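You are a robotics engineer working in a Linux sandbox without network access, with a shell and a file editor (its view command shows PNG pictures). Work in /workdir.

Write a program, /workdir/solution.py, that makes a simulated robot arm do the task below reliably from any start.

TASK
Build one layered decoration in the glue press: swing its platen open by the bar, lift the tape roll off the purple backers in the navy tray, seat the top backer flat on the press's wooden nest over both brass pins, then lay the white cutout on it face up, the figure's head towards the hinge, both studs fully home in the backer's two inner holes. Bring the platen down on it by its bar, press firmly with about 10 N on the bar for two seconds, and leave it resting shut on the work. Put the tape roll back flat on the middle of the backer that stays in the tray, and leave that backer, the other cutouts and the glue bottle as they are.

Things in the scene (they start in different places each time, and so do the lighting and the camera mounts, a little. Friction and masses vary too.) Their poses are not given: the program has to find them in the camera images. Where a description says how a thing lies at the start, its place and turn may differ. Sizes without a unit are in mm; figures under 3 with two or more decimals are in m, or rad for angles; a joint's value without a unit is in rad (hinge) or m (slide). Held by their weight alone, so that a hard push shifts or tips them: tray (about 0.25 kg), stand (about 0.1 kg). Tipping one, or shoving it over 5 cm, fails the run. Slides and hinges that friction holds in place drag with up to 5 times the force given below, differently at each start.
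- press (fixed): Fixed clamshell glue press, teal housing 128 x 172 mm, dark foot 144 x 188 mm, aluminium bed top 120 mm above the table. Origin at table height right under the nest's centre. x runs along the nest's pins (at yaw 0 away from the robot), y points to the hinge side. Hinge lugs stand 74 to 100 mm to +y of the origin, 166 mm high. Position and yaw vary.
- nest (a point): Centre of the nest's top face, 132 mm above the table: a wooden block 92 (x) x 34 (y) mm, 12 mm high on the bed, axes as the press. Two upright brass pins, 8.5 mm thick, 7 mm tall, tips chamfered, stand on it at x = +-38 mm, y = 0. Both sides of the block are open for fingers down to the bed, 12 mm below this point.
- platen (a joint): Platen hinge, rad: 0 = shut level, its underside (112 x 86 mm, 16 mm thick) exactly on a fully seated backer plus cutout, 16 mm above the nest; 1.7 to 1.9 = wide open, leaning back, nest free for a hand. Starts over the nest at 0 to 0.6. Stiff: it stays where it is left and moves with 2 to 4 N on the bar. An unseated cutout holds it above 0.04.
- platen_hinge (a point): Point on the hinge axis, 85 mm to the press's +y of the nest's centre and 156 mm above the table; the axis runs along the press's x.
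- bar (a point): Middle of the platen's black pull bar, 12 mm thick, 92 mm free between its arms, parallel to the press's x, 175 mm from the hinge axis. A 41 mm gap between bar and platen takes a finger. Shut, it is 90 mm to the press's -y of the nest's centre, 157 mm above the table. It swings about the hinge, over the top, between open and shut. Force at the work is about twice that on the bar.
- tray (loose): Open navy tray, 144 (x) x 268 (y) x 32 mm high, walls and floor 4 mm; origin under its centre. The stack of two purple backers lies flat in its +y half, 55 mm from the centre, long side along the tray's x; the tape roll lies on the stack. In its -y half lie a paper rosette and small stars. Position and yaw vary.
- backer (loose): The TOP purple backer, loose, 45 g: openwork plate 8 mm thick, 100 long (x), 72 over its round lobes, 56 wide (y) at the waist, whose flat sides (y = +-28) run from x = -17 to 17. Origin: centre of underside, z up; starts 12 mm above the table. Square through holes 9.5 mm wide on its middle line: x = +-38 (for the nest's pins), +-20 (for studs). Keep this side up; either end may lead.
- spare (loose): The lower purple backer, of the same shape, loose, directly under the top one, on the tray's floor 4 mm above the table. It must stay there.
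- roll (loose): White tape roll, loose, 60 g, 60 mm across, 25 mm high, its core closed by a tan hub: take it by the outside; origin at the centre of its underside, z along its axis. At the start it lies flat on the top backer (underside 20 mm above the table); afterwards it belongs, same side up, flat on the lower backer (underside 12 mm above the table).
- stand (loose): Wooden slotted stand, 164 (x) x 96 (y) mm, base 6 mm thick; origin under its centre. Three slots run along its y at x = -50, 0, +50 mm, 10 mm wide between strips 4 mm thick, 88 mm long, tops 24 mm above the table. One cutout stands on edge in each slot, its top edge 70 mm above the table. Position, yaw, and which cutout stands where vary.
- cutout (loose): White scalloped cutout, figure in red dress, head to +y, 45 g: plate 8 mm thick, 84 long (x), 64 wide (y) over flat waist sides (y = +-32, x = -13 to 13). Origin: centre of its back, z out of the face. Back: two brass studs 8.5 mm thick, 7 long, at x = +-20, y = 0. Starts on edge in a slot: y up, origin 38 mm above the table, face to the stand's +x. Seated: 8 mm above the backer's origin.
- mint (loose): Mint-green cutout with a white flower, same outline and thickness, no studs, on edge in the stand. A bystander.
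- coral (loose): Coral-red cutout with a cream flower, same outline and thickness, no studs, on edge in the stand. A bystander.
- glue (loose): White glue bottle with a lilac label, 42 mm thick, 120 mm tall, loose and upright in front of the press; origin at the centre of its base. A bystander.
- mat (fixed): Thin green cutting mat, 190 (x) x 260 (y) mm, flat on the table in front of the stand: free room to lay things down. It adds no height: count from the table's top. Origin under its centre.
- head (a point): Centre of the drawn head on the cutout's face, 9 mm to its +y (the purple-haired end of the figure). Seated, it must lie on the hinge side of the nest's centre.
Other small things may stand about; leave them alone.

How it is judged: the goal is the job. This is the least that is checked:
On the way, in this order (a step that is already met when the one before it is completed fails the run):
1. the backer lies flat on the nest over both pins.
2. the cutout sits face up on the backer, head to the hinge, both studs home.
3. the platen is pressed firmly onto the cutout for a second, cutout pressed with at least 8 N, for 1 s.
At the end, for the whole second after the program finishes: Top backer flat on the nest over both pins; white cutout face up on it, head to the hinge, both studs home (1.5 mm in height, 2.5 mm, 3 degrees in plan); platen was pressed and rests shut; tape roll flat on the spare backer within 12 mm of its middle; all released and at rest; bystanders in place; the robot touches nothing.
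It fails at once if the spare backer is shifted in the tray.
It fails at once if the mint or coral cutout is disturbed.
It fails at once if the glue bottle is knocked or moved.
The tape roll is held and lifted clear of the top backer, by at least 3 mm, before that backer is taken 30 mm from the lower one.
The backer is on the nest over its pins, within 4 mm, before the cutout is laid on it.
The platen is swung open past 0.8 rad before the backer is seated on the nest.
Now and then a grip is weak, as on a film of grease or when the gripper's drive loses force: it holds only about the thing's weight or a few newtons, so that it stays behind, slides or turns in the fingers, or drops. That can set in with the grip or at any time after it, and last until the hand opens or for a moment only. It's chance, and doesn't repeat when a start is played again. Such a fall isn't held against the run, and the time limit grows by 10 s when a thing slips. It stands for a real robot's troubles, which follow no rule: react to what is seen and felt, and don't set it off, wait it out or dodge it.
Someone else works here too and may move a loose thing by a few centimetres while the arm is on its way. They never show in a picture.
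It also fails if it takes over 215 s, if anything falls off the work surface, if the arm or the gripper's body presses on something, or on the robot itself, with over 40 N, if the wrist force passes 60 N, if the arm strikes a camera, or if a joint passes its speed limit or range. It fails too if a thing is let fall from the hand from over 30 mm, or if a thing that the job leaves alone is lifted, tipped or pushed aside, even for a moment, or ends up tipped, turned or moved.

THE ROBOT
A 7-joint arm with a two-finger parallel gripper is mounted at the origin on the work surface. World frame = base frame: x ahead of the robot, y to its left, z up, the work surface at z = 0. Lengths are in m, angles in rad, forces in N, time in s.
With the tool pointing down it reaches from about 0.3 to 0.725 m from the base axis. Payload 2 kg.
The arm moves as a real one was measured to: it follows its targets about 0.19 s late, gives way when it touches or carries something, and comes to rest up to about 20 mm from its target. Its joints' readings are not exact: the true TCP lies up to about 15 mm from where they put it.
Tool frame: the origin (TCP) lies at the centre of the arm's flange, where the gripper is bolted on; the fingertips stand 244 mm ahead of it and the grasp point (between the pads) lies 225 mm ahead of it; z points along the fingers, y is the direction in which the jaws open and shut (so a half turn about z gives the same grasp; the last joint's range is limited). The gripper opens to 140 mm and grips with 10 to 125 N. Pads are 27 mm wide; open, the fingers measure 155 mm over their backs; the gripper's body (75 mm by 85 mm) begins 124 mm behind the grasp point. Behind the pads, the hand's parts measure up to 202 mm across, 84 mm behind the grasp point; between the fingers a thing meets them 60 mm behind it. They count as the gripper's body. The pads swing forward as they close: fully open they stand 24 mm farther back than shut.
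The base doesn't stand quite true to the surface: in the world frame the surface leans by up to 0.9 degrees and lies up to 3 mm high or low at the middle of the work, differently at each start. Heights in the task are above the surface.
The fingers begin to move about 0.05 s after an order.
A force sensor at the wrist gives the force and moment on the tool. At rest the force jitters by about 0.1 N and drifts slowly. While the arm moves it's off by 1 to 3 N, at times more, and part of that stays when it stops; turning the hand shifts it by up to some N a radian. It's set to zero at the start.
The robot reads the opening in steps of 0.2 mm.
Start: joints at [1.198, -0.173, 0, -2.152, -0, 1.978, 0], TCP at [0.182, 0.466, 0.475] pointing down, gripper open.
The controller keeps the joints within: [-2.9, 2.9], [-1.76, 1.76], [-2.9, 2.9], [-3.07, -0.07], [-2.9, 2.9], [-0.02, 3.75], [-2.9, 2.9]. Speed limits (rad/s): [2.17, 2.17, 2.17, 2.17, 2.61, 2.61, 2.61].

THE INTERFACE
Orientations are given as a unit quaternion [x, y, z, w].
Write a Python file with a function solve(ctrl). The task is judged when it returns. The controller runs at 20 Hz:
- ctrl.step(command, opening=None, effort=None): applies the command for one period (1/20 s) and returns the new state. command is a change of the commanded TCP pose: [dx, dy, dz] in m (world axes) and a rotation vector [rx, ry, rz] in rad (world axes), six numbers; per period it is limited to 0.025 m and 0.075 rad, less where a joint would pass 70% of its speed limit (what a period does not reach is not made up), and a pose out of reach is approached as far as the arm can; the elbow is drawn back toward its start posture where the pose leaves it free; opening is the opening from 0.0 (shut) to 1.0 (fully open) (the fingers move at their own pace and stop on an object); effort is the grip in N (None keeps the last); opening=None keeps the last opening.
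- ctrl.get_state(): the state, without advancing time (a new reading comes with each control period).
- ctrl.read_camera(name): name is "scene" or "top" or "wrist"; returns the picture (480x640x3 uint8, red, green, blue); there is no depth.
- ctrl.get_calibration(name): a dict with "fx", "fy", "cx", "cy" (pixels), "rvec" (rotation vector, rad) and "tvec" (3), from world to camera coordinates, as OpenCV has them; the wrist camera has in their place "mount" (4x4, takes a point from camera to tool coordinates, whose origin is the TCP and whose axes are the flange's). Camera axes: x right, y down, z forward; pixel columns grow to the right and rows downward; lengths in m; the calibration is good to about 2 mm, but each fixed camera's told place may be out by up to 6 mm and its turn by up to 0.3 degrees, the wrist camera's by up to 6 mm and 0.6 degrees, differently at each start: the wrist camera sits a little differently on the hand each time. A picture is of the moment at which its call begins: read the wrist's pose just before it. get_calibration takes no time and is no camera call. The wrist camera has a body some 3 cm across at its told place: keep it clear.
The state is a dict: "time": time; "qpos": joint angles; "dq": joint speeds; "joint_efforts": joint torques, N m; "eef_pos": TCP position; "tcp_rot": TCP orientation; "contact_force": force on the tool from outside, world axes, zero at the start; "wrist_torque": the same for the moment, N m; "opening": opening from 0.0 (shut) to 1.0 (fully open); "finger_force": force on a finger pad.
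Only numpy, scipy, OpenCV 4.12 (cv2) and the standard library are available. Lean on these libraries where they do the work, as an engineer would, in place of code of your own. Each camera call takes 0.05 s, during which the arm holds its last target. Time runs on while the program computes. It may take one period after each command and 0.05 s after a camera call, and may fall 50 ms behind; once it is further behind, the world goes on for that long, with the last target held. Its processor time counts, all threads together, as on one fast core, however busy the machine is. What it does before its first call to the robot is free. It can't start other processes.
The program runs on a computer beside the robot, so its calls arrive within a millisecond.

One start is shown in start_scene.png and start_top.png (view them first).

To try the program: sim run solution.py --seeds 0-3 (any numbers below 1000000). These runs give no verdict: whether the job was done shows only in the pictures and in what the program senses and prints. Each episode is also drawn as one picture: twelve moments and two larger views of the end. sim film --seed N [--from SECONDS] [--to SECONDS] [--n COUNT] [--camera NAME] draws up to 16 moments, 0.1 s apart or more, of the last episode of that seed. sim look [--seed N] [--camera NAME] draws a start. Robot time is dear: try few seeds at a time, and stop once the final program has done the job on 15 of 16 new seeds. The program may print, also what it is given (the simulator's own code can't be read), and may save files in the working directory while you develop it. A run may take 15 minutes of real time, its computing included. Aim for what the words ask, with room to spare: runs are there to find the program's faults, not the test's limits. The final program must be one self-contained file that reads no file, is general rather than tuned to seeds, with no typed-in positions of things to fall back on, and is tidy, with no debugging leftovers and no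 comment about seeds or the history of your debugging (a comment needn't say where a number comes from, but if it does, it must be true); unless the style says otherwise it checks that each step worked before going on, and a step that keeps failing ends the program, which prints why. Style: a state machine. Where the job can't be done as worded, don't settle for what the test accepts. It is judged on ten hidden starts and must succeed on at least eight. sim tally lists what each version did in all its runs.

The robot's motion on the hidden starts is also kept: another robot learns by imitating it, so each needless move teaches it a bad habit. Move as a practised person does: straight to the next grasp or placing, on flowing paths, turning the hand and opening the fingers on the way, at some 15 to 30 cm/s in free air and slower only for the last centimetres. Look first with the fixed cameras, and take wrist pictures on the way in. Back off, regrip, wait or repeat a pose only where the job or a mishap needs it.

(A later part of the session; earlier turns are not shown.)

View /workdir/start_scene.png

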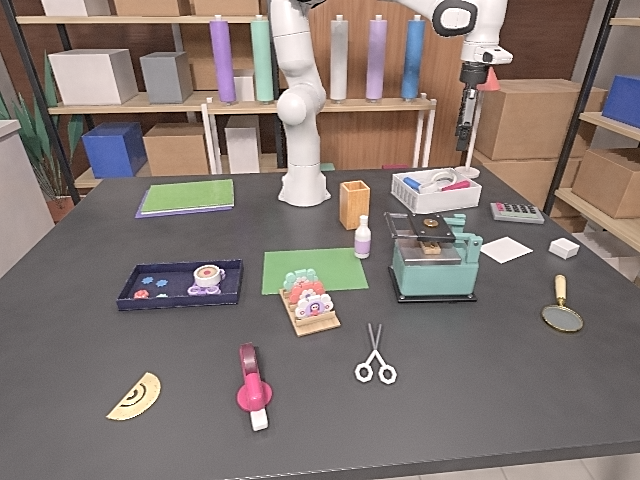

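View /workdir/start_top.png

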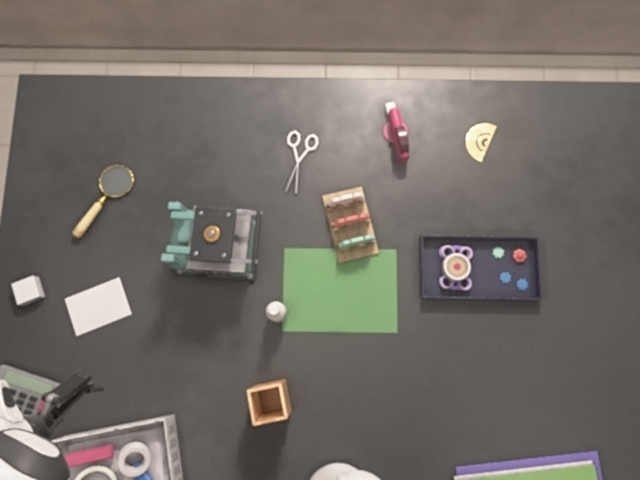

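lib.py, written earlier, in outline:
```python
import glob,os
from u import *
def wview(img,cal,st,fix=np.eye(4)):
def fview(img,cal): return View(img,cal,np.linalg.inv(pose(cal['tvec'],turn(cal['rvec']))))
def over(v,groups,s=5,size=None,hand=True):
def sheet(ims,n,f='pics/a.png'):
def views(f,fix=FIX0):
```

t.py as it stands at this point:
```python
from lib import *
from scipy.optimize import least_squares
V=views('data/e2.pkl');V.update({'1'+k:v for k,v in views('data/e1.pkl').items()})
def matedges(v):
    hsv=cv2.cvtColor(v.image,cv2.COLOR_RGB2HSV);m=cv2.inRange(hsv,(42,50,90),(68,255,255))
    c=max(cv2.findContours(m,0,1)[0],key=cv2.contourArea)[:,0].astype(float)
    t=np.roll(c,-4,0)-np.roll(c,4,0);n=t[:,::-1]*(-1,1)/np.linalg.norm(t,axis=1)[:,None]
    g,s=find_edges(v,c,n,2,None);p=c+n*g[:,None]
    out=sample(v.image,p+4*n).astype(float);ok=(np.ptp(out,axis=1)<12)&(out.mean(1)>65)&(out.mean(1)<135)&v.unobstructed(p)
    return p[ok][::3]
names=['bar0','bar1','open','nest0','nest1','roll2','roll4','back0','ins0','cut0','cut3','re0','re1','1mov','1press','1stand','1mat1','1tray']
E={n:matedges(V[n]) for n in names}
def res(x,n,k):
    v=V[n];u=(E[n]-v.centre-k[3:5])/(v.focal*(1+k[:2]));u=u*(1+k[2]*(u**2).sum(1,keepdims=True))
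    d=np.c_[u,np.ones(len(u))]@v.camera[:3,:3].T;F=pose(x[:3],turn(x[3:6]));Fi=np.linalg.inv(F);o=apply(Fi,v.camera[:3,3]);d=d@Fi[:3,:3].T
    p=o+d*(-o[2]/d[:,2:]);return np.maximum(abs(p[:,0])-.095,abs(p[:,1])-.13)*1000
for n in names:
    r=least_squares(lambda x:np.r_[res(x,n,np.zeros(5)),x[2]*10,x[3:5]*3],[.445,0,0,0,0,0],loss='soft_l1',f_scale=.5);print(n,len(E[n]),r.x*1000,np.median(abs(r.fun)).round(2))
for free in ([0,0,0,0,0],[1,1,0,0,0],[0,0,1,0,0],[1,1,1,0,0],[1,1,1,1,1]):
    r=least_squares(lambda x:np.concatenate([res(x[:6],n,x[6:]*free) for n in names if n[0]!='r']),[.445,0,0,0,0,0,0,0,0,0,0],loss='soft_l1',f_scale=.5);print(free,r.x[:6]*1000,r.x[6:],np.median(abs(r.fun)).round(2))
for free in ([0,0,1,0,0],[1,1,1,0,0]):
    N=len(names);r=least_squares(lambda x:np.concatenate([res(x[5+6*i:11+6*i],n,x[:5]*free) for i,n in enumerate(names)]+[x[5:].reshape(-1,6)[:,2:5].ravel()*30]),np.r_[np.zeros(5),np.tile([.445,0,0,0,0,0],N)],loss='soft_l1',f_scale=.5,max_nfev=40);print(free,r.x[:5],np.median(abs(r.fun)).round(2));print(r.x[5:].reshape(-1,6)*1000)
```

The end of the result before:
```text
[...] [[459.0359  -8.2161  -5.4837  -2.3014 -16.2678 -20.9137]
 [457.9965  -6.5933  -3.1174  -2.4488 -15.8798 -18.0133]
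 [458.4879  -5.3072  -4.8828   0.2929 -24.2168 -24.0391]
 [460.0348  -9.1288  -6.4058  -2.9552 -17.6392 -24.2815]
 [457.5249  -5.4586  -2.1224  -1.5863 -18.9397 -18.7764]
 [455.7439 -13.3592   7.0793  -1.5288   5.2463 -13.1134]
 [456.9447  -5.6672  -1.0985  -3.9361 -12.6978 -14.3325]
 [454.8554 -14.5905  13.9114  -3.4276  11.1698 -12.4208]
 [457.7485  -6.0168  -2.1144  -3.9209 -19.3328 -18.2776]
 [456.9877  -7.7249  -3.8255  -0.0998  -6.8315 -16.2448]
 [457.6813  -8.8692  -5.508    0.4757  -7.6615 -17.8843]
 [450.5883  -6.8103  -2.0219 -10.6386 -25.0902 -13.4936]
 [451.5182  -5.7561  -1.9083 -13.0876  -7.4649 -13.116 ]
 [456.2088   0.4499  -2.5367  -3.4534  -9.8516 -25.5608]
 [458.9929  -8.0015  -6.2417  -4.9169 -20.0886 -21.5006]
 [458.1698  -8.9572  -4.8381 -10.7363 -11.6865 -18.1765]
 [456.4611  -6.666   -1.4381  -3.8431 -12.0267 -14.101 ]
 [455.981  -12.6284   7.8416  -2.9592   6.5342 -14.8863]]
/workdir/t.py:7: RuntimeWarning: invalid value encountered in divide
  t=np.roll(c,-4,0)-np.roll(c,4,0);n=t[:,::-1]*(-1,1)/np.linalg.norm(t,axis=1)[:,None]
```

```bash
cd /workdir; cat > t.py <<'E'
from lib import *
V=views('data/e2.pkl')
MM=.001
def arc(c,r,a0,a1,n,hole=False,z=0):
    a=np.radians(np.linspace(a0,a1,n));o=np.c_[np.cos(a),np.sin(a),0*a]
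    return Edges(np.r_[c,z]+o*r,np.cross(UP,o),-o if hole else o,np.ones(n,bool),None)
def join(L,contrast=None): return Edges(*[np.concatenate([e[k] for e in L]) for k in range(4)],contrast)
def mirror4(e):
    return join([e._replace(points=e.points*m,along=e.along*m,outward=e.outward*m) for m in ([1,1,1],[-1,1,1],[1,-1,1],[-1,-1,1])],e.contrast)
def ln(*L): return straight_edges([(np.r_[a,0]*MM,np.r_[b,0]*MM,np.r_[o,0]) for a,b,o in L],.002)
def backer(g):
    cx,cy,ro,ri,sp=np.array([34,21,15,10,10])+g*1000
    L=[arc(np.array([cx,cy])*MM,ro*MM,-30,140,20),arc(np.array([cx,cy])*MM,ri*MM,0,345,24,True),ln(((50,0),(50,9),(1,0)),((0,28),(18,28),(0,1)))]
    L+=[ln(((6,sp),(18,sp),(0,1)))]
    for c in (20,38): L.append(ln(((c-3.5,4.75),(c+3.5,4.75),(0,-1)),((c-4.75,0),(c-4.75,3.5),(1,0)),((c+4.75,0),(c+4.75,3.5),(-1,0))))
    return mirror4(join(L))
def cutout(g):
    ex,er,cx,cy,cr,dr,rx,rr=np.array([29,13,24,18.5,12.5,22.5,28,4.6])+g*1000
    return mirror4(join([arc(np.array([ex,0])*MM,er*MM,3,50,6),arc(np.array([cx,cy])*MM,cr*MM,-10,140,16),ln(((0,32),(12,32),(0,1))),arc([0,0],dr*MM,4,86,10),arc(np.array([rx,0])*MM,rr*MM,15,165,5)]))
def sil(e,F,v,h,bottom):
    cam=apply(np.linalg.inv(F),v.camera[:3,3]);facing=np.sum((cam-e.points)*e.outward,1)>0
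    p=e.points.copy();p[:,2]=np.where(facing&bottom,0,h)
    return e._replace(points=p,seen=e.seen&(bottom|~facing)).placed(F)
ims=[]
for n,F0,fn,ng,b in [('back2',flat_pose(.594,-.2445,.02,-.12),backer,5,False),('back0',flat_pose(.594,-.2445,.02,-.12),backer,5,False),('back4',V['back4'].hand@pose((0,0,0),DOWN)@pose((0,0,.004)),backer,5,False),('ins2',V['ins2'].hand@pose((0,0,0),DOWN)@pose((0,0,.004)),backer,5,False),('re1',flat_pose(.447,-.087,.014,2.64)@pose((0,0,0),turn((.244,0,0))),cutout,8,False),('re0',flat_pose(.447,-.087,.014,2.64)@pose((0,0,0),turn((.244,0,0))),cutout,8,False)]:
    v=V[n];m=lambda x,v:[sil(fn(x[6:]),F0@pose(x[:3],turn(x[3:6])),v,.008,b)]
    f=fit_edges([v],m,np.zeros(6+ng),[.01]*3+[.05]*3+[1e-6]*ng,(8,6,4,3))
    f=fit_edges([v],m,np.zeros(6+ng),[.01]*3+[.05]*3+[1e-3]*ng,(3,2,2,2),start=f.values)
    F=F0@pose(f.values[:3],turn(f.values[3:6]));print(n,f.values*1000,f.support,'\n  ',f.spread*1000,'\n  world',F[:3,3],'hand',apply(np.linalg.inv(v.hand),F[:3,3]),tip_ahead(v.gap))
    ims.append(over(v,m(f.values,v),4,(170,200)))
sheet(ims,3)
E
python3 t.py
```

View /workdir/pics/a.png

```text
back2 [  0.0539  -0.566    0.8781  -6.0079  -6.437  -11.5285   0.2862  -0.5564  -0.1109   0.0792   0.1147] 0.9682539682539683 
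   [ 0.3073  0.0921  0.937  10.9809 11.3373  2.606   0.1693  0.1747  0.1712  0.1718  0.1565] 
  world [ 0.594  -0.2451  0.0209] hand [-0.0012  0.0006 -0.005 ] -0.001345092352084032
back0 [  0.3856  -2.6287   1.1602   0.8957  -3.9143 -14.0436   0.3609  -0.4414  -0.0447  -0.0419   0.1894] 0.9693877551020408 
   [ 0.4233  0.1506  1.7496 18.8038 20.2637  3.3622  0.218   0.2201  0.2218  0.2179  0.2219] 
  world [ 0.5941 -0.2472  0.0212] hand [-0.0011  0.0028  0.088 ] -0.001345092352084032
back4 [ -1.7717   0.572    0.6136   1.6237 -21.6632 -42.5961   0.1011  -0.4769   0.0433  -0.1856   0.0149] 0.8840579710144928 
   [ 0.5961  0.1511  1.614  17.5491 17.6048  3.9516  0.2114  0.2848  0.2209  0.2271  0.2427] 
  world [ 0.5927 -0.2439  0.22  ] hand [-0.0018 -0.0006 -0.0046] 0.00151227205481963
ins2 [ -1.149    0.2902   0.1847   7.9104 -11.7438 -42.5066   0.6412  -0.2051  -0.7285   0.3559   0.2407] 0.9124087591240876 
   [ 0.5567  0.1555  1.4541 21.1925 17.4931  3.388   0.2132  0.2725  0.2615  0.2049  0.2132] 
  world [0.5464 0.2118 0.1501] hand [-0.0011 -0.0003 -0.0042] 0.00151227205481963
re1 [ -0.2479   1.3524   2.1203 -63.9736   7.5631  -8.0556  -0.6018  -0.4488   0.0555  -0.2022  -0.2756  -1.2103  -0.136   -0.8843] 0.7326732673267327 
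   [ 0.8099  0.7016  2.5782 37.078  30.4967  9.241   0.7755  0.6781  0.4664  0.5354  0.4656  0.3678  0.5709  0.4346] 
  world [ 0.4468 -0.0878  0.0164] hand [-0.0053 -0.0174  0.0231] -0.009305190176356726
re0 [ -0.7352   2.7981   2.3188 -47.4785  -0.1538  -5.7645  -0.449   -0.2849   0.0492  -0.0979  -0.2561  -1.1439  -0.0893  -0.8007] 0.82 
   [ 0.9198  1.0207  3.7742 39.5361 34.99   10.7709  0.794   0.6889  0.4677  0.583   0.4986  0.4068  0.5924  0.4516] 
  world [ 0.4466 -0.0892  0.0169] hand [-0.0071 -0.0185  0.0831] -0.009305190176356726
```

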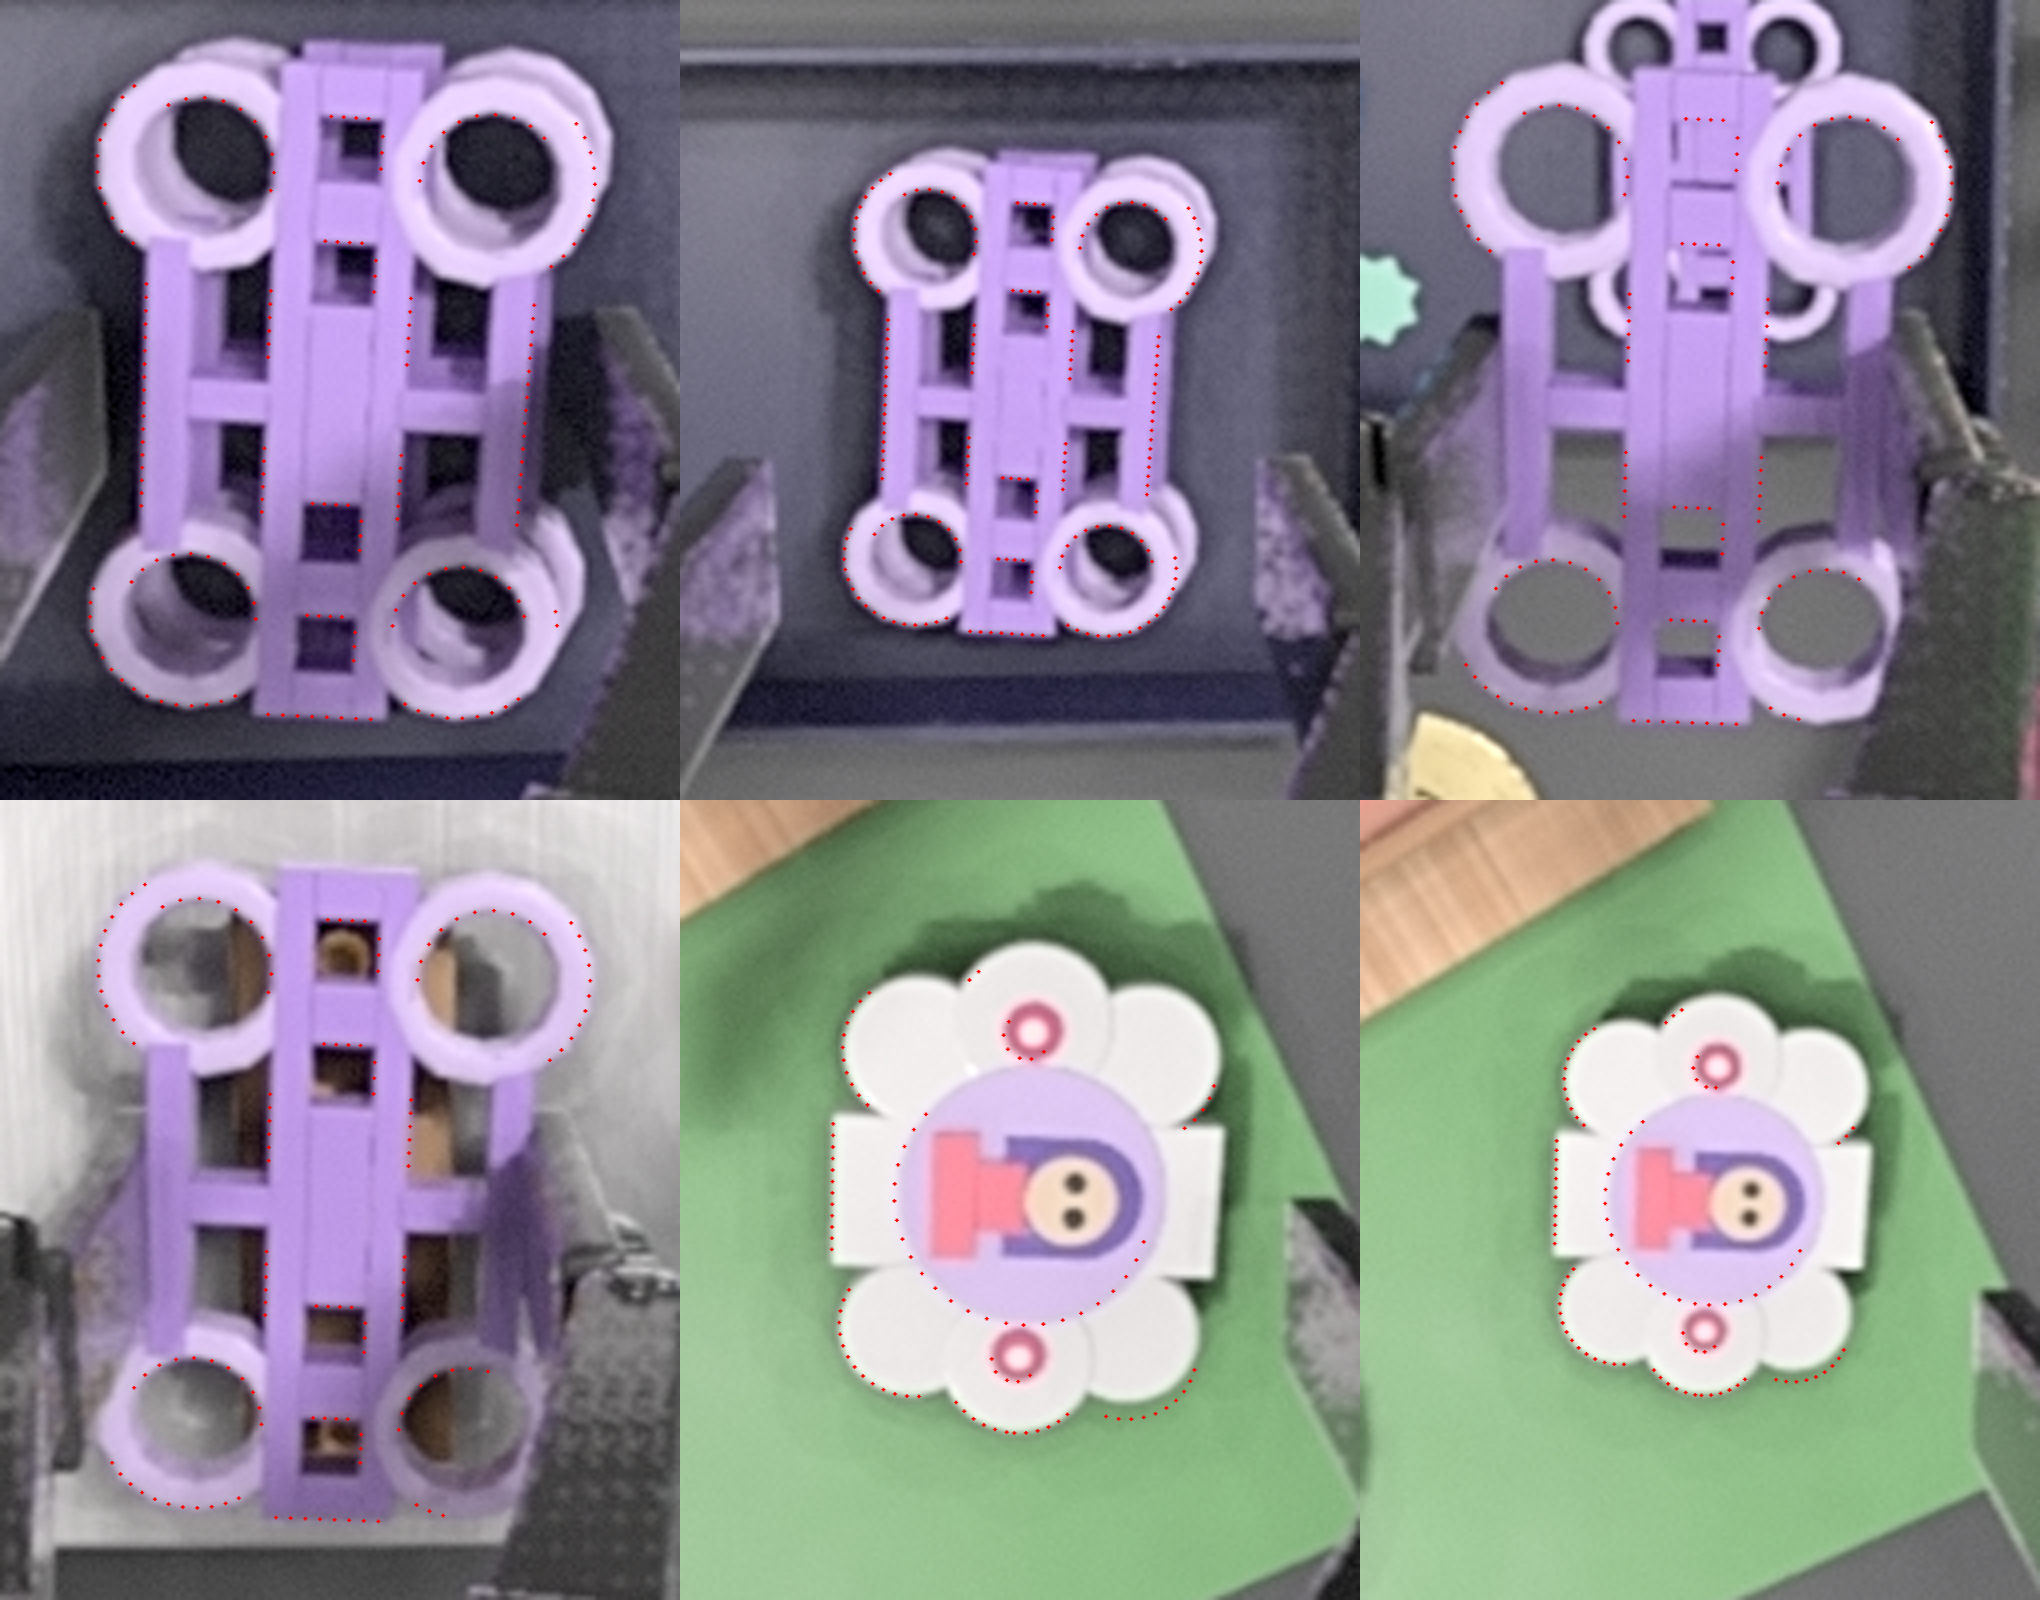

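```bash
cd /workdir; sim tally; cat > t2.py <<'E'
from lib import *
V=views('data/e2.pkl')
sheet([over(V[n],[pad_edges(V[n].gap).placed(V[n].hand)],4,(230,170),False) for n in ['back2','back3','back4','cut2','cut3','lay1']],2)
log,pics=pickle.load(open('data/e2.pkl','rb'))
for l in log:
    if 29.5<l['time']<31.2 or 52.2<l['time']<53.6: print(round(l['time'],2),(flange(l)@pose((0,0,REACH)))[:3,3],l['contact_force'].round(1),round(l['opening']*140,1),round(l['finger_force'],1))
E
python3 t2.py
```

View /workdir/pics/a.png

```text
version 1, grab.py: 2 runs, on seeds 0-1; peak wrist force 0 N, highest fall 0 mm, largest shift of a thing to be left alone 0 mm
version 2, grab.py: 10 runs, on seeds 2-11; peak wrist force 0 N, highest fall 0 mm, largest shift of a thing to be left alone 0 mm
version 3, e1.py: 1 runs, on seeds 0; peak wrist force 1 N, highest fall 0 mm, largest shift of a thing to be left alone 0 mm
version 4, e2.py: 1 runs, on seeds 0; peak wrist force 17 N, highest fall 2 mm, largest shift of a thing to be left alone 2 mm
The program as it stands hasn't run.
29.6 [ 0.5952 -0.2445  0.0158] [ 2.  -2.3 -0.1] 75.0 0.0
29.65 [ 0.5952 -0.2445  0.0158] [ 2.1 -2.2 -0.5] 65.0 0.0
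29.7 [ 0.5954 -0.2445  0.016 ] [ 2.6 -2.6  0.7] 55.2 24.9
29.75 [ 0.5955 -0.2446  0.0163] [ 2.6 -2.1 -0.4] 55.2 24.7
29.8 [ 0.5954 -0.2446  0.0161] [ 2.  -2.2  0.4] 55.2 24.7
29.85 [ 0.5954 -0.2446  0.0161] [ 2.3 -1.9  1. ] 55.2 24.8
29.9 [ 0.5954 -0.2446  0.0161] [ 2.  -2.   1.2] 55.2 24.8
29.95 [ 0.5954 -0.2446  0.0161] [ 1.9 -2.1  1.5] 55.2 24.8
30.0 [ 0.5954 -0.2446  0.0161] [ 2.  -2.1  1.9] 55.2 24.9
30.05 [ 0.5954 -0.2445  0.0161] [ 2.1 -1.8  2.2] 55.2 24.9
30.1 [ 0.5954 -0.2445  0.0161] [ 2.1 -2.1  2.7] 55.2 24.9
30.15 [ 0.5953 -0.2445  0.016 ] [ 1.9 -2.2  3. ] 55.2 24.9
30.2 [ 0.5953 -0.2445  0.016 ] [ 2.1 -2.1  2.6] 55.2 24.9
30.3 [ 0.5953 -0.2445  0.016 ] [ 2.2 -2.2  2.5] 55.2 24.9
30.35 [ 0.5954 -0.2445  0.0161] [ 2.5 -2.2 -0.1] 55.2 24.7
30.4 [ 0.5953 -0.2444  0.0164] [ 2.3 -2.2 -1.1] 55.2 24.7
30.45 [ 0.5949 -0.2441  0.0173] [ 2.1 -2.3 -1.4] 55.2 24.7
30.5 [ 0.5945 -0.2438  0.0192] [ 2.1 -2.  -1.6] 55.2 24.7
30.55 [ 0.5944 -0.2437  0.0223] [ 1.7 -2.6 -1.7] 55.2 24.7
30.6 [ 0.5947 -0.2436  0.0267] [ 2.2 -2.2 -1.5] 55.2 24.7
30.65 [ 0.5953 -0.2437  0.0325] [ 1.6 -2.1 -1.8] 55.2 24.7
30.7 [ 0.596  -0.2439  0.0394] [ 1.9 -1.8 -1.3] 55.2 24.7
30.75 [ 0.5966 -0.244   0.0474] [ 1.1 -1.6 -1.2] 55.2 24.7
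30.8 [ 0.597  -0.2442  0.0564] [ 1.9 -2.  -1.2] 55.2 24.7
30.85 [ 0.5973 -0.2443  0.0661] [ 2.1 -1.7 -1.2] 55.2 24.7
30.9 [ 0.5973 -0.2444  0.0764] [ 2.1 -2.2 -0.9] 55.2 24.7
30.95 [ 0.5971 -0.2445  0.0871] [ 1.8 -2.3 -0. ] 55.2 24.7
31.0 [ 0.5969 -0.2445  0.098 ] [ 2.  -2.  -0.5] 55.2 24.7
31.05 [ 0.5966 -0.2444  0.1091] [ 1.9 -1.9 -1. ] 55.2 24.7
31.1 [ 0.5962 -0.2444  0.1202] [ 1.9 -2.3 -0. ] 55.2 24.7
31.15 [ 0.5959 -0.2443  0.1312] [ 2.  -2.1 -0.5] 55.2 24.7
52.25 [ 0.45   -0.0701  0.0354] [-0.5 -1.1  1.4] 81.9 26.2
52.3 [ 0.45   -0.0701  0.0347] [-0.3 -1.4  1.6] 81.9 26.2
52.35 [ 0.45   -0.0701  0.0339] [-0.5 -1.1  1.3] 81.9 26.2
52.4 [ 0.45   -0.0701  0.0331] [-0.6 -1.2  1.7] 81.9 26.2
52.45 [ 0.45   -0.0701  0.0323] [-0.5 -1.3  2.2] 81.9 26.2
52.5 [ 0.45   -0.0701  0.0315] [-0.3 -1.3  1.8] 81.9 26.2
52.55 [ 0.45   -0.0701  0.0307] [-0.2 -1.2  1.9] 81.9 26.2
52.6 [ 0.45   -0.0701  0.0298] [-0.2 -1.1  1.8] 81.9 26.2
52.65 [ 0.45   -0.0701  0.029 ] [ 0.1 -1.   1.9] 81.9 26.2
52.7 [ 0.45   -0.0701  0.0281] [-0.3 -1.1  1.8] 81.9 26.2
52.75 [ 0.45   -0.0701  0.0273] [-0.2 -1.   1.5] 81.9 26.2
52.8 [ 0.45   -0.0701  0.0264] [-0.1 -0.9  1.6] 81.9 26.2
52.85 [ 0.45   -0.0701  0.0256] [ 0.2 -1.   2. ] 81.9 26.2
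52.9 [ 0.45   -0.0701  0.0247] [-0.2 -1.2  2. ] 81.9 26.2
52.95 [ 0.45   -0.0701  0.0239] [-0.1 -1.1  2. ] 81.9 26.2
53.0 [ 0.45   -0.0701  0.0231] [-0.3 -0.8  2.2] 81.9 26.2
53.05 [ 0.45   -0.0701  0.0222] [-0.3 -1.   2.2] 81.9 26.2
53.1 [ 0.45   -0.0701  0.0214] [-0.7 -0.7  2.4] 81.9 26.2
53.15 [ 0.45   -0.0701  0.0205] [-0.5 -0.6  2.4] 81.9 26.2
53.2 [ 0.45   -0.0701  0.0198] [-0.4 -1.3  2.8] 81.9 26.3
53.25 [ 0.4502 -0.0699  0.0194] [-0.2 -1.2  3.4] 81.9 26.3
53.3 [ 0.4503 -0.0698  0.0192] [-0.3 -1.1  3.4] 81.9 26.3
53.35 [ 0.4505 -0.0697  0.0191] [-0.3 -0.8  3.6] 81.9 26.3
53.4 [ 0.4506 -0.0697  0.0189] [-0.5 -1.2  3.7] 81.9 26.3
53.45 [ 0.4507 -0.0697  0.0187] [-0.7 -1.1  4.6] 81.9 26.3
53.5 [ 0.4508 -0.0698  0.0184] [-1.  -1.2  4.4] 81.9 26.3
53.55 [ 0.4509 -0.0697  0.0182] [-0.6 -1.4  4.4] 81.9 26.3
```

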